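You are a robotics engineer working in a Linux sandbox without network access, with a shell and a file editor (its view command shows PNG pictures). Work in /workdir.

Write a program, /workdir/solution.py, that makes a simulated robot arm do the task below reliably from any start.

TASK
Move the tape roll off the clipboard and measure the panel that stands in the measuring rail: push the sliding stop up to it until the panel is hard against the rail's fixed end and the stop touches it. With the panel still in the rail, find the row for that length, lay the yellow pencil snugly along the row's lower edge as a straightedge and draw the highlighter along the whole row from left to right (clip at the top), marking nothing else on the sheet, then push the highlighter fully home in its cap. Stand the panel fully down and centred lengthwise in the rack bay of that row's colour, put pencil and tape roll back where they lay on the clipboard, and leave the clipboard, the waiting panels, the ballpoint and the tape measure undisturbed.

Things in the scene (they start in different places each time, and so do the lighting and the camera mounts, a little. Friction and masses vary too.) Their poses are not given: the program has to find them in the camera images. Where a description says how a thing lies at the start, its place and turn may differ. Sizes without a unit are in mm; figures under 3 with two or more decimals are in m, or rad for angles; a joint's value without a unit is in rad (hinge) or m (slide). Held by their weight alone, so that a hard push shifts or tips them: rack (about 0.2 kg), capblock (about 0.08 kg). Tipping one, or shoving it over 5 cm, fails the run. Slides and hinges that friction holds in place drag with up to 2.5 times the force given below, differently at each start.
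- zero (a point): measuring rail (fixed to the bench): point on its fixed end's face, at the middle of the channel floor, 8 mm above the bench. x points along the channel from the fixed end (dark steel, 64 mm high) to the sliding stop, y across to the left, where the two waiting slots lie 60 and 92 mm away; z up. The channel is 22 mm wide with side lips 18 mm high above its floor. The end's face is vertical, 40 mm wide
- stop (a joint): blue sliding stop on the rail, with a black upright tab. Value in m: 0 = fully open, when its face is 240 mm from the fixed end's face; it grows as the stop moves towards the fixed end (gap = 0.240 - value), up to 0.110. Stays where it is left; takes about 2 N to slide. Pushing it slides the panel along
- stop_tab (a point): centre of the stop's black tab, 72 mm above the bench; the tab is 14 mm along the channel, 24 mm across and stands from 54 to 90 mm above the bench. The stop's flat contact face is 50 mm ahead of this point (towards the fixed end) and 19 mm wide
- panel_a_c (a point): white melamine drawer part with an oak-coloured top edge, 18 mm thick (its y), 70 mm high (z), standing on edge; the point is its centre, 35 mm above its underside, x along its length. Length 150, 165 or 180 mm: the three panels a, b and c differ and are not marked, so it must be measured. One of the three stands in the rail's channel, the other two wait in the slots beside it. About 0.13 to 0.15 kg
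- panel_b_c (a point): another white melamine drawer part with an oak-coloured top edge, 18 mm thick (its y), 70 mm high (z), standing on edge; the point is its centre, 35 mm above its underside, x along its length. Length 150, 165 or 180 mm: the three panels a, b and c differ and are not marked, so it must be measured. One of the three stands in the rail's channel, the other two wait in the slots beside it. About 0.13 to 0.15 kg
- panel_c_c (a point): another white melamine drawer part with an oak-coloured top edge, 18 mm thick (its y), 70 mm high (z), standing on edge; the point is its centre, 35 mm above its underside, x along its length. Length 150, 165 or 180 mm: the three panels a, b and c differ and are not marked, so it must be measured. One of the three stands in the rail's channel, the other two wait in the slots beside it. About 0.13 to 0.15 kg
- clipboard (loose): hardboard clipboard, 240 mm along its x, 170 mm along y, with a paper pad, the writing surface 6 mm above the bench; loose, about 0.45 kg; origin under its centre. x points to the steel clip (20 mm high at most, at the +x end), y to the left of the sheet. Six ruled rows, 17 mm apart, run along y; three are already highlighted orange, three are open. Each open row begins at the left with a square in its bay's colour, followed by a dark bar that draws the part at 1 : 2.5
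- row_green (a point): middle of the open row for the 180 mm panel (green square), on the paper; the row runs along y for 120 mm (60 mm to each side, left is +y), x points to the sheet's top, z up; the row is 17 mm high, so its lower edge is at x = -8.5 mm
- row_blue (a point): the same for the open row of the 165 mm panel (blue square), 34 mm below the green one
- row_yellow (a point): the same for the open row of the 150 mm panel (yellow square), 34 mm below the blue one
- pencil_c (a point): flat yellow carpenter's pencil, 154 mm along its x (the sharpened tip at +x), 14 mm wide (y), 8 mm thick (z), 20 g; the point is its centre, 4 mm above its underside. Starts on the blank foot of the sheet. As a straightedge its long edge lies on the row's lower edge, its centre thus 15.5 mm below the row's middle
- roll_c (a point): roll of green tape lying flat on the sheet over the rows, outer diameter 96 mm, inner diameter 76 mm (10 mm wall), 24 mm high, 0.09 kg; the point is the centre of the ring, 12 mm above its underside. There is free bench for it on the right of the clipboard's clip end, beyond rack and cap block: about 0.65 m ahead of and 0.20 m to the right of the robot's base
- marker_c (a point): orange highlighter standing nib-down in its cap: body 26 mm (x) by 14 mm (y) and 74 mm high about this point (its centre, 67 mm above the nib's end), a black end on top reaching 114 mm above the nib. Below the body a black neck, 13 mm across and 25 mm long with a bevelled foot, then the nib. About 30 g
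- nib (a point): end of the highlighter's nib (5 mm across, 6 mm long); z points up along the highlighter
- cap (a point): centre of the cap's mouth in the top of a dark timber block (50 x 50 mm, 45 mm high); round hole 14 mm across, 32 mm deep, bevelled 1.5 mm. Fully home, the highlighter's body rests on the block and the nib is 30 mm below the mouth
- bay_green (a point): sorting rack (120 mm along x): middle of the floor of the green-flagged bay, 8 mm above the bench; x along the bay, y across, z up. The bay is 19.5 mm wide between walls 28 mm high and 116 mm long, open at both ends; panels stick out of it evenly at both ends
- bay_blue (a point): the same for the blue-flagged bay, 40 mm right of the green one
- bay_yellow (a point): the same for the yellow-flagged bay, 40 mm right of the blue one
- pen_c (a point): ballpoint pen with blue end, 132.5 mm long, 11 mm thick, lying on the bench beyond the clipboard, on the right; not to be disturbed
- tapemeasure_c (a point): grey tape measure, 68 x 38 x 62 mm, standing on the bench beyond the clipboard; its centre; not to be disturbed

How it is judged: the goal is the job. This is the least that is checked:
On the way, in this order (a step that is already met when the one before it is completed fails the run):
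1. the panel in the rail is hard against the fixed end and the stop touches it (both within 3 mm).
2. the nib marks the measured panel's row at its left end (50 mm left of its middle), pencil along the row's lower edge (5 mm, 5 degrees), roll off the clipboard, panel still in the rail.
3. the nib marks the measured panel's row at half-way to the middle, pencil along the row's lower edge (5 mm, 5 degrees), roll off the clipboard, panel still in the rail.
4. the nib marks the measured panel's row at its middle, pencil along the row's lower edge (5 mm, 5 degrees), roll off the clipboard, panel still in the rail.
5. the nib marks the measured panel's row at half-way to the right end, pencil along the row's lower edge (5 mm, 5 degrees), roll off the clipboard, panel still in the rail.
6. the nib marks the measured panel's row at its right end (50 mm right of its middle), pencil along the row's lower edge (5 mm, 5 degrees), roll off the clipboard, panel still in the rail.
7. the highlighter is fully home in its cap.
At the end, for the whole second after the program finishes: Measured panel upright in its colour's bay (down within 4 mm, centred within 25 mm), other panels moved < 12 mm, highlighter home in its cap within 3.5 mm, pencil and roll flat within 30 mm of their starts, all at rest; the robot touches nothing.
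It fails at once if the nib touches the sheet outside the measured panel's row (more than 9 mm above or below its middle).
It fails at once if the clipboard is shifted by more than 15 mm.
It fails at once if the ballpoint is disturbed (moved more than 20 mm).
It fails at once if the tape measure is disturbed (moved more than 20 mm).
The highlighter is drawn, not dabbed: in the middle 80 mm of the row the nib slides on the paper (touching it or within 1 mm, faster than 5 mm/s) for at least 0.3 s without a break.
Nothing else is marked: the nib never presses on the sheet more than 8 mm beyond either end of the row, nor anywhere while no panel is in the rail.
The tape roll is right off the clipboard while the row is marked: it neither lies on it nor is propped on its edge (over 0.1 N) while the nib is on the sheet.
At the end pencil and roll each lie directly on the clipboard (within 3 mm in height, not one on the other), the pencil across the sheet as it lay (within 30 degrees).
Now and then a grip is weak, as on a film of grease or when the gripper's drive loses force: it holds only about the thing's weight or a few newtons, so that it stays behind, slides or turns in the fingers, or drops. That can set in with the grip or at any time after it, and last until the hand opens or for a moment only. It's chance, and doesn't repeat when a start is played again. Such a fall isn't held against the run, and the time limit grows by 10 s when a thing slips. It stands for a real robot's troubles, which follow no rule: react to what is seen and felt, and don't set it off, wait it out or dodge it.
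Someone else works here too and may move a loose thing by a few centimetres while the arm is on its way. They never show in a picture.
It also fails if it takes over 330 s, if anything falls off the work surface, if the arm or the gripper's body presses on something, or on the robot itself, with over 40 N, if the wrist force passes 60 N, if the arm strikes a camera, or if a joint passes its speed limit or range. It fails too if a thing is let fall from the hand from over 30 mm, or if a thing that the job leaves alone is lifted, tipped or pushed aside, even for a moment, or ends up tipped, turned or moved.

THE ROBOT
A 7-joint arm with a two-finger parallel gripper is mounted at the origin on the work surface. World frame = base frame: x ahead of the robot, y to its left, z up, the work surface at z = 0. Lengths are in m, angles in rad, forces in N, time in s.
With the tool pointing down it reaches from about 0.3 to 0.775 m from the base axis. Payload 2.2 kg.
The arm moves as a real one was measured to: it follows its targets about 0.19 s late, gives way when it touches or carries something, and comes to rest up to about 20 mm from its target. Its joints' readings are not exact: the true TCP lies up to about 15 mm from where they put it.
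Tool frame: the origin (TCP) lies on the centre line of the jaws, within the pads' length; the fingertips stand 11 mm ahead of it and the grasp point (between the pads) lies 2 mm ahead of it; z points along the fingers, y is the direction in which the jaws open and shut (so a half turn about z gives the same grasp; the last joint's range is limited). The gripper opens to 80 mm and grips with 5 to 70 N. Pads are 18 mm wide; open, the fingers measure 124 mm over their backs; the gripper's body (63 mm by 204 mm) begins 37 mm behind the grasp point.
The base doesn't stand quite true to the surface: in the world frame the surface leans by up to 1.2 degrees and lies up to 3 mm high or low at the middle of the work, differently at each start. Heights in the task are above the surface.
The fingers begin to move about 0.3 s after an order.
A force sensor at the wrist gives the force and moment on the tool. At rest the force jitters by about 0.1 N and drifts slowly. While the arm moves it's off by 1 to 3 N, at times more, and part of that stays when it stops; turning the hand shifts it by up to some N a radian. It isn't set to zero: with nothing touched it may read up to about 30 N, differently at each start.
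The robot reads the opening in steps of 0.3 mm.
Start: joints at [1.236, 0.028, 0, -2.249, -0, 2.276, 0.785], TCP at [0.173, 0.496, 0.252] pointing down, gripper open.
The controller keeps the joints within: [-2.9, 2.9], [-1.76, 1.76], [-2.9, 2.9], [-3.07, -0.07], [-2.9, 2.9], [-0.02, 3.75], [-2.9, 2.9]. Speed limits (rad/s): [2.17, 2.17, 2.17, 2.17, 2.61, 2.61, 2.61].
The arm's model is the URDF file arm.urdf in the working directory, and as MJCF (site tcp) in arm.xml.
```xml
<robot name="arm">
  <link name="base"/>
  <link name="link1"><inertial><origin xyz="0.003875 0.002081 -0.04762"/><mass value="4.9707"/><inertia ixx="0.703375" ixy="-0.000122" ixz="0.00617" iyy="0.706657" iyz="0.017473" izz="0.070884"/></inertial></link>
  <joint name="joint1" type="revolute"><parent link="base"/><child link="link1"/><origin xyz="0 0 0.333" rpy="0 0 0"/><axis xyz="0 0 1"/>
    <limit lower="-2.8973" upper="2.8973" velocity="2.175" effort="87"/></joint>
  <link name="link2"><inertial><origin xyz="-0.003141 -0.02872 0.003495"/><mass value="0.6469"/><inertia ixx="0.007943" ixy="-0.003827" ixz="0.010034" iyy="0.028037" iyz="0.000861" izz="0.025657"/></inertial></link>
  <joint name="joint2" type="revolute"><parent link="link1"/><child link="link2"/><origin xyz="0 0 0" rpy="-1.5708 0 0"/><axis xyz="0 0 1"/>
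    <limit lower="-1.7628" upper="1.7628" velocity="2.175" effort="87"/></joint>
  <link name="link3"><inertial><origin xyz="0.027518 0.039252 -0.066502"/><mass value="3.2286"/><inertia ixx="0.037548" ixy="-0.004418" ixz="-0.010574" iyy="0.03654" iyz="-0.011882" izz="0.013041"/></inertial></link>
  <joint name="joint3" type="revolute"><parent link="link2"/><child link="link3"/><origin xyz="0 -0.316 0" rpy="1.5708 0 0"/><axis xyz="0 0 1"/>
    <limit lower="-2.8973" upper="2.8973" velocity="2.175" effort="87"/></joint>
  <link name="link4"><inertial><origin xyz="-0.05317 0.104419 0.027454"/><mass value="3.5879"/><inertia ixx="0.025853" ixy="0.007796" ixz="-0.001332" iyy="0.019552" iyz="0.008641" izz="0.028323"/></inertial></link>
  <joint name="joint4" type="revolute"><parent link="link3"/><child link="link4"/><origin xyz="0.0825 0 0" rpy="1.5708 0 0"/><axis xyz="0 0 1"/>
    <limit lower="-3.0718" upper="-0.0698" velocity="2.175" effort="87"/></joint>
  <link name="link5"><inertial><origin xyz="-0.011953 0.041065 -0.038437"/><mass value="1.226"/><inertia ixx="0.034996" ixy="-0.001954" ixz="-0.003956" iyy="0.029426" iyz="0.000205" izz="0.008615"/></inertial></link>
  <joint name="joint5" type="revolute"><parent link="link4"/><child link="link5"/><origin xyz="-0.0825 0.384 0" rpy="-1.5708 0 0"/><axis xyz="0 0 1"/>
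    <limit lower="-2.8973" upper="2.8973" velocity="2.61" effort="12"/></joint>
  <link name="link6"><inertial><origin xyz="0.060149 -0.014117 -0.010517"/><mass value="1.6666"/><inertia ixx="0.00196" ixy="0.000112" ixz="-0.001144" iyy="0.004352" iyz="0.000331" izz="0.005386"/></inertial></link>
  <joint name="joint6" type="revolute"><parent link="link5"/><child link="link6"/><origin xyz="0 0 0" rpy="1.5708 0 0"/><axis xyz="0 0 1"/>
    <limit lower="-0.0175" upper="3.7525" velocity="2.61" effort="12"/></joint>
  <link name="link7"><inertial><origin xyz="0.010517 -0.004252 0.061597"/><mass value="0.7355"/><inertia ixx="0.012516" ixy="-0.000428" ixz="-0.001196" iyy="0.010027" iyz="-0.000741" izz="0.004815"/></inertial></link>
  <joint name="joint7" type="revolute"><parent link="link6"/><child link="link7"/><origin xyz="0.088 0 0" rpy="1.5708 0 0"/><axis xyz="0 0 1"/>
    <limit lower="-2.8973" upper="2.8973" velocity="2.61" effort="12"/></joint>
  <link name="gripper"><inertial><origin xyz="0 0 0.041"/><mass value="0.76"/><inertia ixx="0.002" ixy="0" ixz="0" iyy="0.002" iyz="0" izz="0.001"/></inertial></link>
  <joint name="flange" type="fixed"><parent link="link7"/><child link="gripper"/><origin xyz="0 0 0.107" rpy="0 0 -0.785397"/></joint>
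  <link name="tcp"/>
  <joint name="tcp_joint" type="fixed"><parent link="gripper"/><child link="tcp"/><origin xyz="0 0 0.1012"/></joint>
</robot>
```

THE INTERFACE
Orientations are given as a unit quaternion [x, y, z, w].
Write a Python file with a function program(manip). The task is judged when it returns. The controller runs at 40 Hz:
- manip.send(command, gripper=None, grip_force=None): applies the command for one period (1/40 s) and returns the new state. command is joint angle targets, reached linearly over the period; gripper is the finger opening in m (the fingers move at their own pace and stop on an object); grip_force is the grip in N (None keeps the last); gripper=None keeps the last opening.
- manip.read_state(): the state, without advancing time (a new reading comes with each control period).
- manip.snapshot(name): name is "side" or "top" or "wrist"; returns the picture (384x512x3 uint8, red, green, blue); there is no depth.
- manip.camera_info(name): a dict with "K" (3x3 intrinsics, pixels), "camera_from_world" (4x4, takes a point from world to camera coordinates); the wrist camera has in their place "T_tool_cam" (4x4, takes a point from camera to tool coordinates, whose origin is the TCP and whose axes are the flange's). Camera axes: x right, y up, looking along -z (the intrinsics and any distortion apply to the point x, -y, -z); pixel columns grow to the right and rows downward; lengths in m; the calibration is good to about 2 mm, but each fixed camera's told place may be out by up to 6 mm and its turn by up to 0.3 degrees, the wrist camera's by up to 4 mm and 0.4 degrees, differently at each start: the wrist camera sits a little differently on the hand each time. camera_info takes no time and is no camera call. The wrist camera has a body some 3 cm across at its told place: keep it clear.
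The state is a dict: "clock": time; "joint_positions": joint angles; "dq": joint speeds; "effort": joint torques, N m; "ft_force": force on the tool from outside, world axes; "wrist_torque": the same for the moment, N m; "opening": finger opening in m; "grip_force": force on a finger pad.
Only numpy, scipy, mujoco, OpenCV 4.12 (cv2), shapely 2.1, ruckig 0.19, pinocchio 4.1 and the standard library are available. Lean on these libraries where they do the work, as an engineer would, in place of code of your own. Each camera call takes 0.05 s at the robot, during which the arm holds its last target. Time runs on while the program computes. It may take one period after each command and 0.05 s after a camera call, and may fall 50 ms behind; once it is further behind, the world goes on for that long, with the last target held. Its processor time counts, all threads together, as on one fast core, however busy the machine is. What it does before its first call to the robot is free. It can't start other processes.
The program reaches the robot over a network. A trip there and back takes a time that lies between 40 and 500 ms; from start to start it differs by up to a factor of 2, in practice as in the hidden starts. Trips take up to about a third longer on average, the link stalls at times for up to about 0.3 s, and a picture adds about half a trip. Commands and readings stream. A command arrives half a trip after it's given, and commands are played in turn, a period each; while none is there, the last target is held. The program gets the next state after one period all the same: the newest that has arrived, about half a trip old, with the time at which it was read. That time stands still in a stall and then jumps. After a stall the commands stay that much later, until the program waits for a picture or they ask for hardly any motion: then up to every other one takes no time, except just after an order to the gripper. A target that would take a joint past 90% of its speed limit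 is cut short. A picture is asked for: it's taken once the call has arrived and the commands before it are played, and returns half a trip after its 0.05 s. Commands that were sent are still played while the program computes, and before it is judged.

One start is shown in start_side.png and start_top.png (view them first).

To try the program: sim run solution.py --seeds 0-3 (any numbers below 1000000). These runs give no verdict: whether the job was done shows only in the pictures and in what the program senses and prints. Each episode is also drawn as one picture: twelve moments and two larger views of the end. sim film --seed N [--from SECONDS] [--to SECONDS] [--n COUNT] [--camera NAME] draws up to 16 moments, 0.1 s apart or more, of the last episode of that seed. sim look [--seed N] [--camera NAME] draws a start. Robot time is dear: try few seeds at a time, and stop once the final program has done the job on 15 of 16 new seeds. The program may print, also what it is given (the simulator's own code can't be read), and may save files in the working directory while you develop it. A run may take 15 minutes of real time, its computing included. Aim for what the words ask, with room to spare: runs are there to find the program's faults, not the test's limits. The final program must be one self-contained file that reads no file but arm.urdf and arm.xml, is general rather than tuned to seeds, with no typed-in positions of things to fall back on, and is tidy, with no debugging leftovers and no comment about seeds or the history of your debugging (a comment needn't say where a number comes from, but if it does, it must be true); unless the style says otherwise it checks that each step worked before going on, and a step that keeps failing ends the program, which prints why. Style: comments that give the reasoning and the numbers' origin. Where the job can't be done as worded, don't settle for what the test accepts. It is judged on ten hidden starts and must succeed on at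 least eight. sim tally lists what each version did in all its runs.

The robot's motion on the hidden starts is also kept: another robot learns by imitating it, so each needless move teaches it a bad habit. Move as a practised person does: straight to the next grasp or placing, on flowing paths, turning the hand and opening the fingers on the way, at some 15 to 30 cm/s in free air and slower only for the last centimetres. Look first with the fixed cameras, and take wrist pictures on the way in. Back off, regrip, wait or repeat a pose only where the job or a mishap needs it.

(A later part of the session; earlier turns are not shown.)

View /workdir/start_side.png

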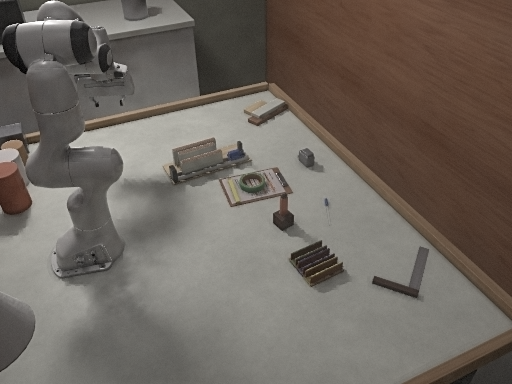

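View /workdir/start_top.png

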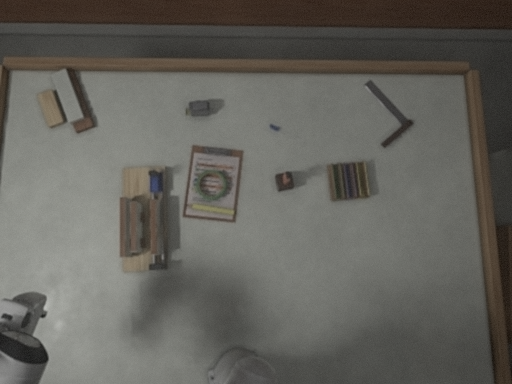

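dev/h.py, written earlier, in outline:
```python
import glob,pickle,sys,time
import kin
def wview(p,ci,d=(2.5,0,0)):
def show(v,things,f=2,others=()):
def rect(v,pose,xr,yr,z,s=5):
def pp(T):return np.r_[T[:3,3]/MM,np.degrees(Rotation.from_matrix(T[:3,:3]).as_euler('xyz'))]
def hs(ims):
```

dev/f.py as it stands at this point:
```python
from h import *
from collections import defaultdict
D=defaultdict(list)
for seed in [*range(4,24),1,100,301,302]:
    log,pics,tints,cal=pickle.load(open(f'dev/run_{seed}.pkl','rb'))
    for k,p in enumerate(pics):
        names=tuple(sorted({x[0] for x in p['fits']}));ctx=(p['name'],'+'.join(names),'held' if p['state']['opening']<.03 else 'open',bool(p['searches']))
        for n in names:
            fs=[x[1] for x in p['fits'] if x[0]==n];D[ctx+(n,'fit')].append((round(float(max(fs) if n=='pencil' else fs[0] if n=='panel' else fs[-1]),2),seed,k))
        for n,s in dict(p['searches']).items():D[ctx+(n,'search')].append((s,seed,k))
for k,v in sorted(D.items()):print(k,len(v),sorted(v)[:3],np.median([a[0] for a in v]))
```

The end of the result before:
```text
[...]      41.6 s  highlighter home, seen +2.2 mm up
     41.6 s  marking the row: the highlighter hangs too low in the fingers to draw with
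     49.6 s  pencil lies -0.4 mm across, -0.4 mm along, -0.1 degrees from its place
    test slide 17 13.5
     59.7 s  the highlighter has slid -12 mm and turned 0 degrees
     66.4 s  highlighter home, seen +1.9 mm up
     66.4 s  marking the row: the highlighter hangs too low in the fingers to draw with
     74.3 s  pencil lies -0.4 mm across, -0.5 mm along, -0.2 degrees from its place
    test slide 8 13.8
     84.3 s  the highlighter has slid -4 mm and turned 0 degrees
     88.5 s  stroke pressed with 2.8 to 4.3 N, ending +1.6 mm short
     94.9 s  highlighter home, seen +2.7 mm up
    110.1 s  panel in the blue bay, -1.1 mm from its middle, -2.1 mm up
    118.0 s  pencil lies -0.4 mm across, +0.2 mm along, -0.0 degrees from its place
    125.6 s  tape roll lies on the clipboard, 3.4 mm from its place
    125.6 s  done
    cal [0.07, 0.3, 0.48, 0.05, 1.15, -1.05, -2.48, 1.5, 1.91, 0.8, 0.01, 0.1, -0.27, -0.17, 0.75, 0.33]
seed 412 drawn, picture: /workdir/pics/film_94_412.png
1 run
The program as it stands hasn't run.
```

```bash
cd /workdir && python3 - <<'E'
import pickle;pickle.dump(pickle.load(open('dev/start_202.pkl','rb')),open('/tmp/x.pkl','wb'))
E
cat > dev/f.py <<'E'
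from h import *
log,pics,tints,cal=pickle.load(open('dev/run_412.pkl','rb'));ims=[]
g=np.array([l[1]['grip_force'] for l in log]);print([(round(log[i][1]['clock'],1),round(height_of(log[i+2][3]),1)) for i in np.flatnonzero((g[1:]>40)&(g[:-1]<40))],[(round(log[i][1]['clock'],1),round(height_of(log[i-8][3]),1)) for i in np.flatnonzero((g[1:]<40)&(g[:-1]>40))])
for k,p in enumerate(pics):
    fs=[x for x in p['fits'] if x[0]=='cap block']
    if fs and p['state']['opening']<.03:
        n,s,vp,K,b,tp,p0,o,bl=fs[-1];v=View(p['im'],tints['wrist'],K,vp);pen=[Thing('',*a) for a in o if len(a[0])==4 and a[0][0][5]>.1][0]
        ims.append(show(v,[pen],3)[400:,550:1000])
cv2.imwrite('dev/v.png',hs(ims))
E
python3 dev/f.py
```

View /workdir/dev/v.png

```text
[(13.8, np.float64(28.5)), (29.4, np.float64(104.1)), (31.4, np.float64(133.3)), (54.6, np.float64(104.1)), (56.3, np.float64(121.1)), (79.1, np.float64(104.1)), (80.6, np.float64(112.0)), (100.6, np.float64(68.5)), (121.5, np.float64(22.9))] [(16.6, np.float64(23.4)), (30.1, np.float64(104.1)), (40.3, np.float64(132.9)), (54.8, np.float64(104.2)), (65.2, np.float64(120.8)), (79.5, np.float64(104.1)), (93.7, np.float64(111.7)), (108.7, np.float64(68.1)), (124.2, np.float64(28.8))]
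```

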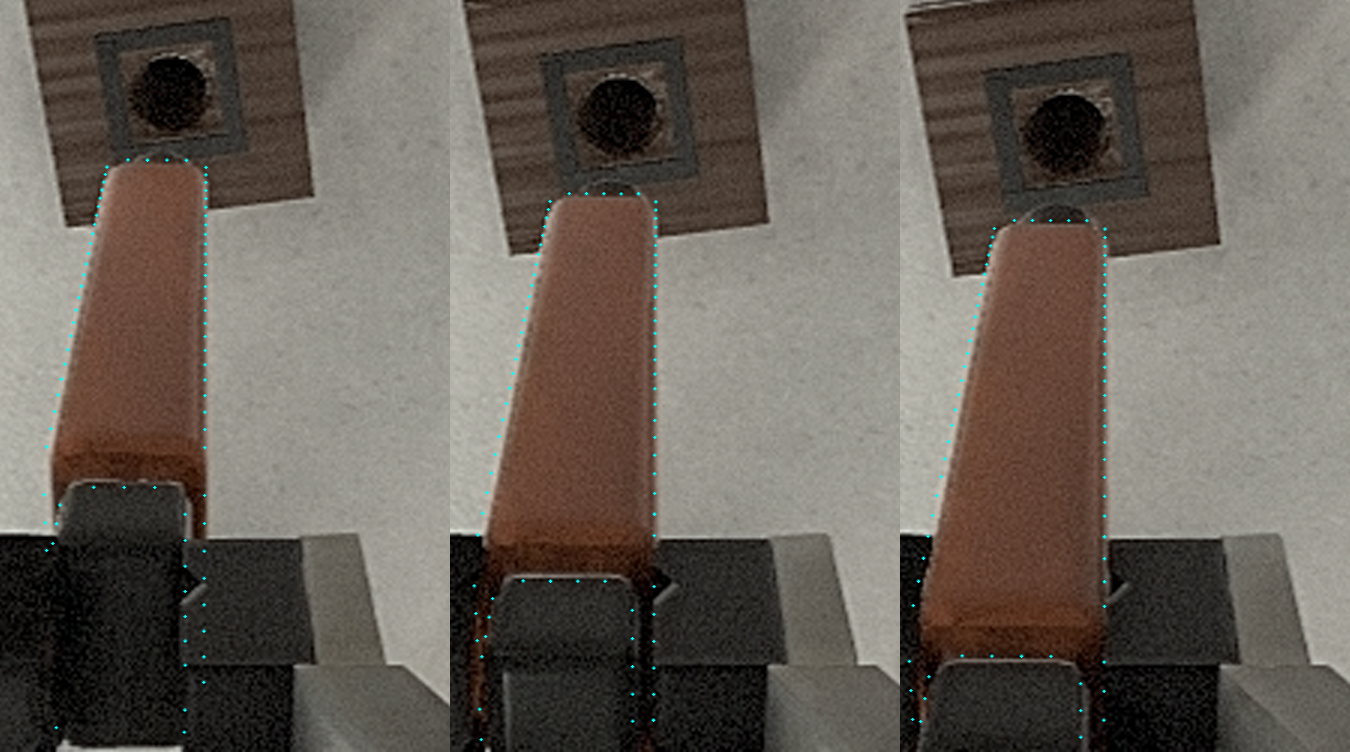

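```bash
cd /workdir && cat src/60_job.py
```

```text

# ---------------------------------------------------------------- the job

class Mishap(Exception):
    """Something went wrong that another try may put right."""


FINGERTIPS = 11    # ahead of the TCP
# Parts of the hand in the tool frame: x and y extents, and how far down they need free air.
HAND = [((-32, 32), (-102, 102), -29),       # body
        ((56, 92), (-13, 23), -57),          # camera
        ((-11, 11), (-40, 40), FINGERTIPS)]  # fingers, opened to OPEN
OPEN = 36          # clears everything gripped here, yet fits inside the roll and beside the waiting panels
REACH = 775
TRIES = 4
TAB_TO_TCP = 57 + 11.5  # from the stop's face to its tab's back, and from the fingers' side to the TCP
CAP_MOUTH, CAP_DEPTH = 45, 30
PEN_GRIP = 88      # above the nib: on the highlighter's body, with its top clear of the hand's body
NIB_HOVER = 42     # above pencil or cap until the grip is checked: the highlighter can slide 37 mm
PANEL_GRIP = 60    # above the underside: the whole pad on the panel, the hand's body above the stop
WALL_HEIGHT = 28
SEATED = 5         # heights judged from above are good to about 4 mm; a thing that looks lower than this is down
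# Turns of the hand about the roll that joint 7 allows, the usual one first.
ROLL_SWIVELS = [turn(z=angle) for angle in np.radians([0, -30, 30, -60, -90, 60, -120])]


class Job:
    def __init__(self, manip):
        self.arm = Arm(manip)
        self.rail, self.stop, self.rack = rail_model(), stop_model(), rack_model()
        self.clipboard, self.pencil, self.roll = clipboard_model(), pencil_model(), roll_model()
        self.cap_block, self.highlighter = cap_block_model(), highlighter_model()
        self.panel, self.length = None, None
        self.things = []      # everything on the bench
        self.homes = {}       # where pencil and roll lay, in the clipboard's frame
        self.seen_closely = set()
        self.straightedge_laid = False
        self.tints = {}       # colour of the bare bench in each camera
        self.calibration = None
        self.held, self.grip_width = None, None
        self.in_hand = None   # pose of the held thing in the tool frame
        self.overlap = None   # how far it reaches up past the fingertips when gripped

    def say(self, text):
        print(f"{self.arm.state['clock']:5.1f} s  {text}")

    def run(self):
        """The hand starts beside the rail, so the measuring comes before the roll."""
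        self.survey()
        self.repeat("measuring", self.measure)
        self.repeat("parking the tape roll", self.park_roll)
        self.repeat("marking the row", self.mark_row)
        self.repeat("racking the panel", self.rack_panel)
        self.repeat("returning the pencil", lambda: self.lay_pencil(self.homes[self.pencil], 8))
        self.repeat("returning the tape roll", self.return_roll)

    def repeat(self, what, action):
        """Run a step, and again from a fresh look after a mishap."""
        for _ in range(TRIES):
            try:
                return action()
            except Mishap as mishap:
                self.say(f"{what}: {mishap}")
                self.let_go()
                self.arm.fingers(OPEN)
                self.arm.wait(0.6)
        raise Failure(f"{what} failed {TRIES} times")

    # -- looking

    def survey(self):
        """Find everything roughly in the top picture, and calibrate what can be before moving."""
        arm = self.arm
        arm.wait(0.1)
        images = {name: arm.snapshot(name) for name in ("wrist", "top")}
        self.calibration = Calibration(arm, arm.find_vertical())
        self.calibration.see_fingertips(images["wrist"])
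        for name, image in images.items():  # both show mostly bare bench
            self.tints[name] = np.median(image[80:300, 100:400].reshape(-1, 3), 0)
        view = View(images["top"], self.tints["top"], self.calibration.intrinsics["top"], self.calibration.camera(None))
        found = []

        def find(model, centre, span, turns, likeness, reach=REACH):
            model.pose = centre
            view.search(model, span, turns, 5, found, reach)
            if view.search(model, 15, (-5, -2.5, 0, 2.5, 5), 2.5, found) < likeness:
                raise Failure(f"the top camera does not show the {model.name}")
            found.append(model)
            return model

        # The most distinctive things come first, and are then masked out.
        workspace, roughly_square = (shift(520), (270, 520)), range(-24, 25, 8)
        loaded_rail = find(loaded_rail_model(with_stop=True), *workspace, roughly_square, 0.4)
        self.clipboard.pose = find(loaded_clipboard_model(), *workspace, roughly_square, 0.3).pose
        self.rack.pose = find(rack_model(), *workspace, roughly_square, 0.4).pose
        self.cap_block.pose = find(capped_highlighter_model(), *workspace, (-30, 0, 30), 0.5).pose
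        self.highlighter.pose = raised(self.cap_block.pose, CAP_MOUTH - CAP_DEPTH)
        beyond = self.clipboard.pose @ shift(230)
        tape_measure = find(tape_measure_model(), beyond, (120, 260), range(0, 180, 30), 0, np.inf)
        pen_end = find(pen_end_model(), beyond, (140, 320), (-20, 0, 20), 0, np.inf)
        # Its clear barrel hardly shows, so keep away from wherever it could lie.
        pen = Thing("ballpoint", [block((-40, 40), (-130, 130), (0, 11), GREY)], shift(*pen_end.pose[:3, 3] / MM))

        for thing, turns in ((self.roll, [0]), (self.pencil, (-6, -3, 0, 3, 6))):
            thing.pose = self.clipboard.pose @ lying(0, 0, PAPER, np.pi / 2)
            if view.search(thing, (115, 50), turns, 2.5) < 0.25:
                raise Failure(f"the top camera does not show the {thing.name} on the clipboard")
            self.homes[thing] = inv(self.clipboard.pose) @ thing.pose

        self.rail.pose = loaded_rail.pose
        for thing, model in ((self.clipboard, None), (self.rail, loaded_rail)):
            self.calibration.see(view, thing, thing.pose, [self.roll, self.pencil], (2.5, 2), model)
        self.things = [self.rail, self.clipboard, self.roll, self.pencil, self.rack, self.cap_block,
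                       self.highlighter, tape_measure, pen]

    def look(self):
        """A wrist picture from where the arm is."""
        arm = self.arm
        arm.wait(0.15)
        image = arm.snapshot("wrist")
        joints = np.array(arm.state["joint_positions"])
        view = View(image, self.tints["wrist"], self.calibration.intrinsics["wrist"], self.calibration.camera(joints))
        view.joints = joints
        view.blind = view.covered([fingers_model(arm.opening).at(arm.pose)])
        self.check_grip()
        return view

    def around(self, view, thing):
        """The other things in the picture, which may hide `thing` or form its background."""
        if self.held:
            self.held.pose = self.arm.pose @ self.in_hand
        return [other for other in self.things if other is not thing
                and (other is self.held or view.sees(view.project(other.points())).any())]

    def see_landmark(self, view, thing, span=60, turns=range(-20, 21, 5), hidden_by=()):
        """Find a landmark near where it was and calibrate on it; False if it is not there."""
        others = self.around(view, thing)
        guess = thing.at(thing.pose)
        view.search(guess, span, turns, 2, [*hidden_by, *filter(None, [self.held])])
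        return self.calibration.see(view, thing, guess.pose, others, enough=0.45)

    def see_clipboard(self, view):
        """Find the clipboard; what lies on it keeps its place on it."""
        riders = {thing: inv(self.clipboard.pose) @ thing.pose for thing in (self.pencil, self.roll)
                  if thing is not self.held and self.on_clipboard(thing.pose)}
        if not (self.see_landmark(view, self.clipboard, 14, (-2, 0, 2), riders)
                or self.see_landmark(view, self.clipboard)):
            raise Failure("the wrist camera does not show the clipboard")
        for thing, place in riders.items():
            thing.pose = self.clipboard.pose @ place

    def on_clipboard(self, pose):
        return np.all(np.abs(offset(self.clipboard.pose, pose)[:2]) < (120, 85))

    def see_flat(self, view, thing, span):
        """Find pencil or roll, on the clipboard or the bench; False if it is not there."""
        def level(pose):
            return lying(*pose[:2, 3] / MM, PAPER * self.on_clipboard(pose), yaw_of(pose))

        guess, hidden_by = thing.at(level(thing.pose)), list(filter(None, [self.held]))
        if thing is self.roll:
            likeness = view.search(guess, span, [0], 2, hidden_by)
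            shifts, prior = [0], spread(5, 5, 0, 0, 0, 0)
        else:
            likeness = view.search(guess, span, range(-12, 13, 4), 2, hidden_by)
            if likeness < 0.8:  # it may have turned in a fall
                view.search(guess, span, range(-90, 90, 6), 3, hidden_by)
                likeness = view.search(guess, 9, range(-4, 5, 2), 2, hidden_by)
            # The search is vague along the pencil, so the fit starts from several places.
            shifts, prior = [0, 3, -3, 6, -6, 9, -9], spread(5, 5, 0, 0, 0, 3)
        others = self.around(view, thing)
        starts = [thing.at(level(guess.pose) @ shift(along)) for along in shifts]
        shares = [view.fit(start, prior, others, (5, 3, 2))[0] for start in starts]
        if likeness < 0.45 or max(shares) < 0.3:
            return False
        thing.pose = starts[np.argmax(shares)].pose
        if thing is self.pencil:
            self.orient_pencil(view)
        return True

    def orient_pencil(self, view):
        """The barrel looks the same from both ends; the dark lead tells which is the tip."""
        def lead_contrast(pose):
            points = apply(pose, np.array([[x, y, 5] for x in (70, 72, 74, 76, 78) for y in (-5, 0, 5)]) * MM)
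            if not view.sees(view.project(points[6:9])).all():
                return 0.3  # out of view: between a lead and none
            left, lead, right = view.colours_at(points, (5, 3)).mean(2).T
            return np.max(1 - lead / np.maximum(left, right))

        reverse = self.pencil.pose @ lying(-20, 0, 0, np.pi)
        if lead_contrast(reverse) > lead_contrast(self.pencil.pose) + 0.2:
            self.pencil.pose = reverse

    # -- moving about

    def hand_parts(self, tool):
        """Outline (mm) and lowest height of each part of the hand, and of what it holds."""
        parts = [apply(tool, np.array([[x, y, depth] for x in xs for y in ys]) * MM) for xs, ys, depth in HAND]
        if self.held:
            # It may slide down in a weak grip and yet stay in the fingers; routes leave 15 mm anyway.
            lowest = raised(tool @ self.in_hand, -max(0, self.overlap - 10))
            parts.append(apply(lowest, self.held.corners.reshape(-1, 3)))
        return [(corners[:, :2] / MM, corners[:, 2].min() / MM) for corners in parts]

    def obstacles(self, but=None):
        """Outline and height of all that stands on the bench; of the clipboard, only the clip stands up."""
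        clip = Thing("clip", [block((93, 118), (-45, 45), (0, 20), STEEL)], self.clipboard.pose)
        return [(thing.footprint(), PAPER if thing is self.clipboard else thing.heights()[1])
                for thing in (*self.things, clip) if thing not in (self.held, but)]

    def clearance(self, tool, obstacles):
        """Sideways room in mm between the hand and anything that reaches up to it."""
        return min([MultiPoint(outline).convex_hull.distance(footprint)
                    for outline, low in self.hand_parts(tool)[:len(HAND)]
                    for footprint, top in obstacles if top > low], default=np.inf)

    def roomiest(self, thing, grips, poses, enough):
        """The first of `grips` that leaves `enough` room with `thing` at all `poses`, or else the roomiest."""
        obstacles, best = self.obstacles(but=thing), (-1, None)
        for grip in grips:
            room = min(self.clearance(pose @ grip, obstacles) for pose in poses)
            if room >= enough:
                return grip
            best = max(best, (room, grip), key=lambda option: option[0])
        return best[1]

    def route(self, goal, opening=None):
        """Waypoints to `goal`: straight there, but arching over whatever is in the way."""
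        start, obstacles = self.arm.target, self.obstacles()
        travel, rotation = goal[:3, 3] - start[:3, 3], rotvec(goal @ inv(start))
        parts = []
        for share in np.linspace(0, 1, 7):
            tool = turn(*share * rotation) @ start
            tool[:3, 3] = start[:3, 3] + share * travel
            parts.append(self.hand_parts(at_height(tool, 0)))
        cruise = 0
        for sweep in zip(*parts):
            swept = MultiPoint(np.vstack([outline for outline, _ in sweep])).convex_hull
            low = min(low for _, low in sweep)
            cruise = max([cruise] + [top + 15 - low for footprint, top in obstacles if swept.distance(footprint) < 15])
        path = []
        if height_of(start) < cruise - 5:
            path.append(Via(at_height(start, cruise), speed=250, blend=22))
        path.append(Via(at_height(goal, max(cruise, height_of(goal))), blend=15, opening=opening))
        if height_of(goal) < cruise:
            path.append(Via(goal, speed=250))
        return path

    def go(self, *path, limit=None):
        """Move, watching the grip; True if something pushed up against the hand with `limit` N."""
        def halt():
            return self.grip_lost() or (limit is not None and self.arm.force()[2] > limit)
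        halted = self.arm.move(*path, until=halt)
        self.check_grip()
        return halted

    def rise(self, height):
        self.go(Via(raised(self.arm.target, height)))

    # -- gripping

    def grip_lost(self):
        return self.held is not None and self.arm.opening < 0.4 * self.grip_width

    def check_grip(self):
        if self.grip_lost():
            raise Mishap(f"the {self.held.name} slipped out of the fingers")

    def grasp(self, thing, tool, width, force, mass, clear):
        """Come down to `tool` from `clear` mm above it, and close with `force` N on `width` mm of `mass` kg."""
        arm = self.arm
        arm.tare()
        if self.go(Via(raised(tool, clear), speed=250, blend=clear), Via(tool, speed=110), limit=7):
            raise Mishap("the fingers came down on something")
        arm.fingers(0, force)
        arm.wait(0.4)
        closed = arm.wait(2, lambda: arm.state["grip_force"] > 0.7 * force or arm.opening < width - 3)
        if not closed or abs(arm.opening - width) > 3:
            raise Mishap(f"the fingers hold {arm.opening:.0f} mm with {arm.state['grip_force']:.0f} N "
                         f"instead of {width} mm with {force} N")
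        # Closing centres the thing between the pads and squares it up to them, but does not
        # undo the hand's small errors along the pads.
        self.in_hand = shift(*offset(arm.pose, tool) * [1, 0, 1]) @ inv(tool) @ thing.pose
< truncated lines 284-472 >
...the hand's body room; the camera goes on the left.
            goal = self.pencil_goal(place)
            flip = turn(z=np.pi * (yaw_of(goal) < 0))
            grips = [shift(along, 0, 12.5) @ flip @ DOWN for along in (-4, -19, 11, -34, 26)]
            return self.pencil.pose @ self.roomiest(self.pencil, grips, (self.pencil.pose, goal), 10)

        self.grasp(self.pencil, self.find_flat(self.pencil, grip), 14, 25, 0.02, 20)
        self.set_down(self.pencil_goal(place), 14)
        self.rise(95)
        view = self.look()
        self.see_clipboard(view)
        if not self.see_flat(view, self.pencil, 30):
            raise Mishap("the pencil is not where it was put")
        along, across, *_, angle = difference(self.pencil_goal(place), self.pencil.pose)
        report = f"pencil lies {across:+.1f} mm across, {along:+.1f} mm along, {angle:+.1f} degrees from its place"
        if max(abs(across), abs(angle), abs(along) / 4) > tolerance:
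            raise Mishap(report)
        self.say(report)

    # -- highlighter

    def straightedge(self):
        """The pencil's place with its long edge on the row's lower edge."""
        return lying(ROW_X[self.length] - 15.5, 0, PAPER, np.pi / 2)

    def mark_row(self):
        """One go at the row. Whatever comes of it, the highlighter goes back, so a second go has a fresh grip."""
        if not self.straightedge_laid:
            self.repeat("laying the straightedge", lambda: self.lay_pencil(self.straightedge(), 2.6))
        trouble = self.repeat("drawing", self.draw)
        self.repeat("capping the highlighter", self.recap)
        if trouble:
            raise Mishap(trouble)

    def see_cap(self, view, span=60, hidden_by=()):
        """Find the cap block. Lighting can move its far outline by a side's height, so fit from several starts."""
        cap, others = self.cap_block, self.around(view, self.cap_block)
        guess = cap.at(cap.pose)
        view.search(guess, span, range(-42, 43, 6), 2, hidden_by)
        starts = [cap.at(shift(*self.arm.pose[:2, 0] * ahead) @ guess.pose) for ahead in (0, 4, -4, 8, -8, 12)]
        best = max(starts, key=lambda start: view.fit(start, spread(3, 3, 1, 0, 0, 4), others, (6, 3, 2))[0])
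        if not self.calibration.see(view, cap, best.pose, others, (3, 2), enough=0.45):
            raise Failure("the wrist camera does not show the cap block")

    def see_capped(self, view):
        """Find the cap block and the highlighter in it; returns how far in mm that is from home."""
        cap, pen, home = self.cap_block, self.highlighter, CAP_MOUTH - CAP_DEPTH
        both = capped_highlighter_model().at(cap.pose)
        view.search(both, 60, [0], 2)
        cap.pose, pen.pose = both.pose, raised(both.pose, home)
        self.see_cap(view, 14, [pen])

        def fitted(height, yaw, reaches):
            guess = pen.at(lying(*cap.pose[:2, 3] / MM, height, yaw))
            share, _ = view.fit(guess, spread(.3, .3, 4, 1, 1, 6, pivot=(0, 0, 20)), [cap], reaches)
            return share, height_of(guess.pose), yaw_of(guess.pose)

        # It may stand turned in its cap, or part of the way out.
        for height in home + np.arange(0, 31, 8):
            best = max(fitted(height, yaw, (6,)) for yaw in np.radians(range(-75, 91, 15)))
            share, height, yaw = fitted(*best[1:], (5, 3, 2))
            if share > 0.55:
                pen.pose = lying(*cap.pose[:2, 3] / MM, height if height > home + SEATED else home, yaw)
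                return height - home
        raise Failure("the highlighter is not in its cap")

    def take_highlighter(self):
        pen = self.highlighter
        for _ in range(TRIES):
            hover = lying(*self.cap_block.pose[:2, 3] / MM, 185, yaw_of(self.clipboard.pose)) @ DOWN
            self.go(*self.route(hover, OPEN))
            self.see_capped(self.look())
            if apart(pen.pose, hover) < 40:
                break
        self.grasp(pen, pen.pose @ shift(z=PEN_GRIP) @ DOWN, 14, 45, 0.03, 48)

    def see_highlighter_in_hand(self, view):
        """The ends of its orange body tell whether it has slid or turned in the fingers; allow for that."""
        pen = self.arm.pose @ self.in_hand
        heights = np.arange(-60, 125, 0.25)
        front = apply(pen, np.array([[12.3, 0, z] for z in heights]) * MM)
        red, green, _ = view.colours_at(front, (1, len(heights)), blur=0.7)[0].T
        dull = red - green < 0.5 * np.median((red - green)[np.abs(heights - 55) < 8])
        dull[[0, -1]] = True
        rows, last_row = view.project(front)[:, 1], len(view.image) - 1
        foot, top = rows[dull & (heights < 55)][-1], min(rows[dull & (heights > 55)][0], last_row)

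        def predicted_rows(height):
            x, z = 12.3, height - PEN_GRIP + slide
            cos, sin = np.cos(swing), np.sin(swing)
            points = np.c_[x * cos + z * sin, 0 * z, z * cos - x * sin + PEN_GRIP]
            return np.minimum(view.project(apply(pen, points * MM))[:, 1], last_row)

        # Unslipped, the orange is seen to run from 30.5 to 106.3 mm up its front. The top end is
        # often just out of the picture; then the smallest slip that fits is taken.
        slide, swing = np.mgrid[-38:11:0.5, -0.4:0.4:0.004].reshape(2, -1)
        best = np.argmin((predicted_rows(30.5) - foot) ** 2 + ((predicted_rows(106.3) - top) / 4) ** 2
                         + (slide / np.where(slide < 0, 15, 5)) ** 2 + (swing / 0.04) ** 2)
        if abs(slide[best]) > 3 or abs(swing[best]) > 0.025:  # less is within the camera's errors
            self.say(f"the highlighter has slid {slide[best]:.0f} mm and turned {np.degrees(swing[best]):.0f} degrees")
            self.in_hand = self.in_hand @ shift(z=PEN_GRIP) @ turn(y=swing[best]) @ shift(z=slide[best] - PEN_GRIP)

    def straightedge_holds(self, view):
        """Whether the pencil still lies along the row. Its ends are hidden, so only its sides are fitted."""
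        pencil = self.pencil
        share, _ = view.fit(pencil, spread(0, 3, 0, 0, 0, 2), self.around(view, pencil), (8, 4, 2))
        _, across, *_, angle = difference(self.pencil_goal(self.straightedge()), pencil.pose)
        return share > 0.4 and max(abs(across), abs(angle)) < 3.5

    def nib_on_row(self, y, height):
        """Tool pose with the nib `y` mm left of the row's middle and `height` mm above the paper."""
        # 16 mm from the pencil's middle: 0.5 mm above the row's middle, the neck 2.5 mm clear of the pencil.
        pencil = inv(self.clipboard.pose) @ self.pencil.pose
        beside = pencil[0, 3] / MM + (y - pencil[1, 3] / MM) * pencil[0, 0] / pencil[1, 0] + 16
        return self.tool_for(self.clipboard.pose @ shift(max(beside, ROW_X[self.length]), y, PAPER + height))

    def stroke(self):
        """Touch down at the row's left end and draw to its right end; True if the nib bore on the paper."""
        arm, nib = self.arm, self.nib_on_row
        arm.tare()
        self.go(Via(nib(60, 8), speed=130, blend=4), Via(nib(60, -1), speed=25))
        arm.press = 1.8  # enough to stay on the paper, too little to drag the clipboard
        for depth in (1, 3, 5):
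            if depth > 1:
                self.go(Via(nib(60, -depth), speed=25))
            arm.rest()
            if (first_force := arm.force(6)[2]) > 0.9:
                self.go(Via(nib(-61.5, -depth), speed=90))  # the nib's drag costs the last 1 to 2 mm
                arm.rest()
                break
        last_force, arm.press = arm.force(6)[2], 0
        _, short, height = offset(self.clipboard.pose @ shift(0, -60, PAPER), arm.pose @ self.in_hand)
        self.say(f"stroke pressed with {first_force:.1f} to {last_force:.1f} N, ending {short:+.1f} mm short")
        # The nib cannot be under the paper: if it seems to be, a weak grip has let it ride up.
        ridden_up = height < -2
        if ridden_up:
            self.say(f"the highlighter was pushed {-height:.0f} mm up in the fingers")
            self.in_hand = self.in_hand @ shift(z=-height)
        return short < 5 and last_force > (1 if ridden_up else 0.2)

    def draw(self):
        """Take the highlighter and mark the row; returns what went wrong, if anything did."""
        self.take_highlighter()
        self.go(*self.route(self.nib_on_row(60, NIB_HOVER + 8)))
        view = self.look()
        self.see_highlighter_in_hand(view)
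        if height_of(inv(self.in_hand)) > PEN_GRIP + 12:
            return "the highlighter hangs too low in the fingers to draw with"
        self.see_clipboard(view)
        self.straightedge_laid = self.straightedge_holds(view)
        if not self.straightedge_laid:
            return "the straightedge has been moved"
        return None if self.stroke() else "the nib did not bear on the paper all the way"

    def push_home(self):
        """Lower the held highlighter into its cap and press it down on the block."""
        arm, aim = self.arm, np.zeros(2)

        def nib(height):
            mouth = self.cap_block.pose[:2, 3] / MM + aim
            return self.tool_for(lying(*mouth, CAP_MOUTH + height, yaw_of(self.clipboard.pose)))

        for _ in range(TRIES):
            self.go(*self.route(nib(NIB_HOVER)))
            view = self.look()
            self.see_highlighter_in_hand(view)
            self.see_cap(view, hidden_by=[self.held])
            arm.tare()
            self.go(Via(nib(5), speed=130, blend=3), Via(nib(0.5 - CAP_DEPTH), speed=45), limit=3.5)
            arm.press = 5
            arm.rest()
            arm.press = 0
            if offset(nib(0), arm.pose)[2] > CAP_DEPTH - 5:
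                return
            self.say("the highlighter caught on the cap's rim")
            sideways = arm.force()[:2]  # the bevel pushes it towards the hole
            aim += 1.5 * sideways / np.linalg.norm(sideways)
        raise Failure("the highlighter does not go into its cap")

    def recap(self):
        if not self.held:
            self.take_highlighter()
        self.push_home()
        self.release()
        self.rise(80)
        proud = self.see_capped(self.look())
        if proud > SEATED:
            raise Mishap(f"it stands {proud:.0f} mm proud")
        self.say(f"highlighter home, seen {proud:+.1f} mm up")

    # -- panel

    def bay(self):
        return self.rack.pose @ shift(0, BAY_Y[self.length], FLOOR)

    def take_panel(self):
        """By its top edge; off centre if the hand's body would otherwise meet the highlighter at the rack."""
        panel = self.panel
        # After a slip it can be taken again if it dropped back into the rail or the bay.
        panel.pose = min(self.rail.pose @ shift(self.length / 2, 0, FLOOR), self.bay(),
                         key=lambda pose: apart(pose, panel.pose))
        grips = [shift(along, 0, PANEL_GRIP) @ DOWN for along in (0, 15, -15, 30, -30, 45, -45, 58, -58)]
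        grip = self.roomiest(panel, grips, [self.bay()], 15)
        self.go(*self.route(raised(panel.pose @ grip, 125), OPEN))
        if not self.see_landmark(self.look(), panel, (2, 12), range(-3, 4)):
            raise Failure("the panel does not stand where it can be gripped")
        self.grasp(panel, panel.pose @ grip, 18, 60, 0.14, 30)

    def see_panel_in_hand(self, view):
        """The width of its oak strip tells whether it has slid or turned in the fingers; allow for that."""
        others, gripped = self.around(view, self.panel), self.arm.pose @ self.in_hand
        pinch = offset(gripped, self.arm.pose)

        def fitted(slide, swing):
            guess = self.panel.at(gripped @ shift(*pinch) @ turn(y=np.radians(swing)) @ shift(*-pinch) @ shift(z=slide))
            share, _ = view.fit(guess, spread(2, .5, 2, .05, 2, .3, pivot=pinch), others, (5, 3, 2))
            return share, difference(gripped, guess.pose) * [1, 0, 1, 0, 1, 0]

        # The rack behind it has edges of its own, so a slip must fit clearly better than none.
        unslipped, slip = fitted(0, 0)
        if unslipped < 0.7:
            share, other = max((fitted(slide, swing) for slide in (0, -5, -10, -15) for swing in range(-15, 16, 5)),
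                               key=lambda fit: fit[0])
            slip = other if share > max(0.75, unslipped + 0.25) else np.zeros(6)
        if abs(slip[2]) > 3.5 or abs(slip[4]) > 2.5:  # less is within the camera's errors
            self.say(f"the panel has slid {slip[2]:.0f} mm and turned {slip[4]:.0f} degrees")
            self.in_hand = self.in_hand @ nudge(slip)

    def lower_into_bay(self, place):
        """The bay leaves 0.75 mm a side. If the panel lands on a wall, feel for the gap to either side."""
        arm = self.arm

        def panel_at(height, aside):
            return self.tool_for(place @ shift(0, aside, height))

        arm.tare()
        self.go(Via(panel_at(WALL_HEIGHT + 5, 0), speed=70))
        asides = np.array([0, 1, -1, 2, -2, 3, -3.])
        for attempt in range(len(asides)):
            if attempt:
                self.go(Via(panel_at(WALL_HEIGHT + 3, asides[attempt]), speed=80))
                arm.rest()
            self.go(Via(panel_at(-2, asides[attempt]), speed=40), limit=3)
            arm.rest()
            height = offset(place, arm.pose @ self.in_hand)[2]
            if height < WALL_HEIGHT - 8:
                if height > 1.5:  # in, but rubbing on a wall
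                    self.go(Via(panel_at(-4, asides[attempt]), speed=40))
                return
            self.say("the panel caught on the bay's wall")
            if attempt == 0:  # the wall's rounded edge pushes the panel towards the gap
                asides *= np.copysign(1, arm.force() @ place[:3, 1])
        raise Failure("the panel does not go into its bay")

    def rack_panel(self):
        panel = self.panel
        self.take_panel()
        self.go(*self.route(self.tool_for(raised(self.bay(), WALL_HEIGHT + 27))))
        view = self.look()
        if not self.see_landmark(view, self.rack):
            raise Failure("the wrist camera does not show the rack")
        self.see_panel_in_hand(view)
        # If the rack has been moved up to the highlighter, the panel gives way along the bay.
        grips = [shift(along) @ inv(self.in_hand) for along in (0, 7, -7, 14, -14)]
        place = self.bay() @ self.roomiest(panel, grips, [self.bay()], 5) @ self.in_hand
        self.lower_into_bay(place)
        self.release()
        self.rise(125)
        view = self.look()
        panel.pose = place
        share, _ = view.fit(panel, spread(5, 1, 5, .2, 1, .5), self.around(view, panel), (8, 5, 3, 2))
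        along, _, up = offset(self.bay(), panel.pose)
        if share < 0.5 or up > SEATED:
            raise Mishap("the panel does not stand down in its bay")
        self.say(f"panel in the {COLOUR_NAME[self.length]} bay, {along:+.1f} mm from its middle, {up:+.1f} mm up")


def program(manip):
    job = Job(manip)
    try:
        job.run()
    except Failure as failure:
        job.say(f"giving up: {failure}")
    else:
        job.say("done")
```

```bash
cd /workdir && sed -n 282,475p src/60_job.py; cat dev/slide.py
```

```text
        # undo the hand's small errors along the pads.
        self.in_hand = shift(*offset(arm.pose, tool) * [1, 0, 1]) @ inv(tool) @ thing.pose
        self.held, self.grip_width, arm.payload = thing, arm.opening, mass
        self.overlap = thing.heights()[1] - (height_of(tool) - FINGERTIPS)
        self.calibration.forget(thing)

    def release(self):
        """Open the fingers, which set off 0.3 s after the order."""
        self.arm.fingers(OPEN)
        self.arm.wait(0.3)
        self.check_grip()
        self.let_go()
        self.arm.wait(0.25)

    def let_go(self):
        if self.held:
            self.held.pose = self.arm.pose @ self.in_hand
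        self.held, self.arm.payload, self.arm.press = None, 0., 0.

    def tool_for(self, pose):
        """Tool pose that puts the held thing at `pose`."""
        return pose @ inv(self.in_hand)

    # -- measuring

    def find_panels(self, view, rail_pose):
        """Length and middle of the panel in each slot; the one in the channel comes first."""
        along, across = np.arange(-25, 250, 0.5), np.linspace(-3, 3, 5)
        fits = []
        for slot in SLOTS:
            points = np.array([[x, slot + y, FLOOR + 70] for x in along for y in across]) * MM
            colours = view.colours_at(apply(rail_pose, points), (len(along), len(across))).mean(1)
            steps = correlate1d(contrast_to_bench(colours), np.repeat([-1, 1], 5) / 5, axis=0)
            steps = np.minimum(np.linalg.norm(steps, axis=1), 0.5)
            # The grain runs lengthwise, so the oak strip is a calm stretch between two steps.
            # Its ends get 3 mm of slack, as the camera's height is not yet known well.
            fits.append({length: max((steps[first] + steps[last] - steps[first + 12:last - 12].max(),
                                      (along[first] + along[last]) / 2)
                                     for first in range(30, 170) for last in first + 2 * length + np.arange(-9, 4, 3))
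                         for length in ROW_X})
        lengths = max(permutations(ROW_X), key=lambda lengths: sum(fit[n][0] for fit, n in zip(fits, lengths)))
        return [(length, fit[length][1]) for fit, length in zip(fits, lengths)]

    def see_rail(self, view):
        """Find rail, panels and stop; returns the length the panel in the channel seems to have."""
        rail, stop = self.rail, self.stop
        guess = loaded_rail_model(with_stop=False).at(rail.pose)
        view.search(guess, 25, (-3, -1.5, 0, 1.5, 3), 2.5)
        view.fit(guess, spread(4, 4, 0, 0, 0, 1, pivot=(150, 45, 0)), reaches=(5, 3))
        panels = self.find_panels(view, guess.pose)
        if not self.calibration.see(view, rail, guess.pose, reaches=(5, 3, 2), model=rail_model(panels)):
            raise Mishap("the wrist camera does not show the rail")
        stop.pose = rail.pose @ shift(195)
        if view.search(stop, (65, 20), [0], 2) < 0.4:
            raise Mishap("the wrist camera does not show the stop")
        view.fit(stop, spread(4, 2, 0, 0, 0, 0), [rail], (4, 2))
        waiting = [panel_model(length).at(rail.pose @ shift(x, y, FLOOR)) for (length, x), y in zip(panels, SLOTS)][1:]
        self.things = [thing for thing in self.things if thing.name not in ("panel", "stop")] + [*waiting, stop]
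        return panels[0][0]

    def measure(self):
        """Push the stop up to the panel, and read the length from where it comes to a halt."""
        arm, rail = self.arm, self.rail

        def pushing(gap):
            """The closed fingers on the back of the tab."""
            return rail.pose @ shift(gap + TAB_TO_TCP, 0, 72) @ DOWN

        def push():
            return arm.force() @ rail.pose[:3, 0]

        self.go(*self.route(rail.pose @ shift(228, 30, 325) @ DOWN))  # the whole rail is in view from here
        looks_like = self.see_rail(self.look())
        behind = pushing(offset(rail.pose, self.stop.pose)[0] + 12)
        arm.fingers(0, 40)
        self.go(Via(raised(behind, 60), blend=45), Via(behind, speed=150))
        arm.tare()
        # The arm is soft: aiming 22 mm through the end pushes with some 13 N. That is well above
        # the drag of stop and panel (up to 5 N and about 1 N), so a halt can only be the fixed end.
        for through in (22, 32, 42, 52):
            arm.move(Via(pushing(looks_like - through), speed=100), until=lambda: push() > 16)
            arm.rest()
            if push() > 9:
                break
        force, gap = push(), offset(rail.pose, arm.pose)[0] - TAB_TO_TCP
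        self.go(Via(pushing(gap + 5), speed=120))
        self.stop.pose = rail.pose @ shift(gap)
        self.length = min(ROW_X, key=lambda length: abs(length - gap))
        # The felt gap decides; it has to be closer to a length when the picture does not back it up.
        if force <= 9 or abs(gap - self.length) > (7 if self.length == looks_like else 3.5):
            raise Mishap(f"the stop halted at {gap:.0f} mm with {force:.0f} N; the panel looks {looks_like} mm long")
        self.panel = panel_model(self.length).at(rail.pose @ shift(self.length / 2, 0, FLOOR))
        self.things.append(self.panel)
        self.say(f"stop home with {force:.0f} N at {gap:.1f} mm: {self.length} mm panel, {COLOUR_NAME[self.length]}")

    # -- roll and pencil

    def find_flat(self, thing, grip):
        """Hover over pencil or roll and find it; returns the tool pose that grips it."""
        for _ in range(TRIES):
            self.go(*self.route(raised(grip(), 100), OPEN))
            view = self.look()
            if self.on_clipboard(thing.pose):
                self.see_clipboard(view)
            if self.see_flat(view, thing, 60):
                self.note_home(thing)
                tool = grip()
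                if apart(tool, self.arm.target) < 55 and np.linalg.norm(rotvec(inv(tool) @ self.arm.target)) < 0.5:
                    return tool
            else:
                self.go(Via(at_height(self.arm.target, 330)))
                if not self.see_flat(self.look(), thing, 200):
                    raise Failure(f"the {thing.name} is nowhere to be seen")
        raise Failure(f"cannot get a close look at the {thing.name}")

    def note_home(self, thing):
        """The first close look gives a thing's place more exactly than the top camera did."""
        if thing not in self.seen_closely:
            self.seen_closely.add(thing)
            place = inv(self.clipboard.pose) @ thing.pose
            if apart(place, self.homes[thing]) > 20:
                # It has lain in two places now; half-way is near both.
                self.say(f"the {thing.name} has been moved by {apart(place, self.homes[thing]):.0f} mm")
                place[:2, 3] = (place[:2, 3] + self.homes[thing][:2, 3]) / 2
            self.homes[thing] = place

    def set_down(self, pose, lift):
        """Carry the held thing to `pose`, let it down the last `lift` mm gently, and release it."""
        tool = self.tool_for(pose)
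        self.go(*self.route(raised(tool, lift)), Via(raised(tool, -1), speed=45))
        self.release()

    def take_roll(self):
        """Pinch its wall, by preference on the near side; the fingertips stay 11 mm up, above the pencil."""
        def grip():
            self.roll.pose = self.roll_at(self.roll.pose)
            grips = [swivel @ shift(0, side, 22) @ DOWN for side in (43, -43) for swivel in ROLL_SWIVELS]
            return self.roll.pose @ self.roomiest(self.roll, grips, [self.roll.pose], 18)

        self.grasp(self.roll, self.find_flat(self.roll, grip), 10, 40, 0.09, 26)
        self.in_hand = self.in_hand @ turn(z=yaw_of(self.arm.target) - yaw_of(self.roll.pose))  # it is round

    def roll_at(self, place):
        """The roll lying at `place`, its y pointing towards the sheet's foot."""
        return lying(*place[:2, 3] / MM, PAPER * self.on_clipboard(place), yaw_of(self.clipboard.pose) + np.pi / 2)

    def parking_place(self):
        """Bare bench, as near as may be to where the task says there is some."""
        # The roll must still be free to grip once the panel stands in the rack.
        racked = self.panel.at(self.bay())
        obstacles = [*self.obstacles(), (racked.footprint(), racked.heights()[1])]
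        places = [(x, y) for x in range(340, 730, 10) for y in range(-500, 200, 10) if 400 < np.hypot(x, y) < 730]
        for x, y in sorted(places, key=lambda place: np.hypot(place[0] - 650, place[1] + 200)):
            # 48 mm is the roll's radius; the rest is room for errors and for things that get moved.
            if all(Point(x, y).distance(footprint) > 48 + 40 for footprint, _ in obstacles):
                pose = self.roll_at(shift(x, y))
                if self.clearance(self.tool_for(pose), obstacles) > 35:
                    return pose
        raise Failure("there is no free place for the tape roll")

    def put_roll(self, pose):
        """Set the held roll down at `pose` and check on the way up that it lies there."""
        self.set_down(pose, 20)
        self.rise(100)
        view = self.look()
        if self.on_clipboard(pose):
            self.see_clipboard(view)
        if not self.see_flat(view, self.roll, 40) or apart(self.roll.pose, pose) > 10:
            raise Mishap("it does not lie where it was put")
        self.say(f"tape roll lies on the {'clipboard' if self.on_clipboard(pose) else 'bench'}, "
                 f"{apart(self.roll.pose, pose):.1f} mm from its place")

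    def park_roll(self):
        self.take_roll()
        self.put_roll(self.parking_place())

    def return_roll(self):
        self.take_roll()
        home = self.roll_at(self.clipboard.pose @ self.homes[self.roll])
        grip = self.roomiest(self.roll, [swivel @ inv(self.in_hand) for swivel in ROLL_SWIVELS], [home], 12)
        self.put_roll(home @ grip @ self.in_hand)

    def pencil_goal(self, place):
        """`place` on the clipboard, with the tip pointing the way that needs the least turning."""
        goal = at_height(self.clipboard.pose @ place, PAPER)
        return goal @ turn(z=np.pi * (goal[:3, 0] @ self.pencil.pose[:3, 0] < 0))

    def lay_pencil(self, place, tolerance):
        """Lay the pencil at `place` on the clipboard, within `tolerance` mm across and degrees."""
        def grip():
            # As near its middle as leaves the hand's body room; the camera goes on the left.
            goal = self.pencil_goal(place)
            flip = turn(z=np.pi * (yaw_of(goal) < 0))
            grips = [shift(along, 0, 12.5) @ flip @ DOWN for along in (-4, -19, 11, -34, 26)]

_g=Job.grasp;_todo=[29,17,8]
def _grasp(self,thing,*a):
    _g(self,thing,*a)
    if thing is self.highlighter and _todo:
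        d=_todo.pop(0);arm=self.arm;T=arm.target
        arm.fingers(20);arm.wait(.7);arm.move(Via(raised(T,d)));arm.fingers(0,45);arm.wait(1.0);print('test slide',d,round(arm.opening,1))
Job.grasp=_grasp
```

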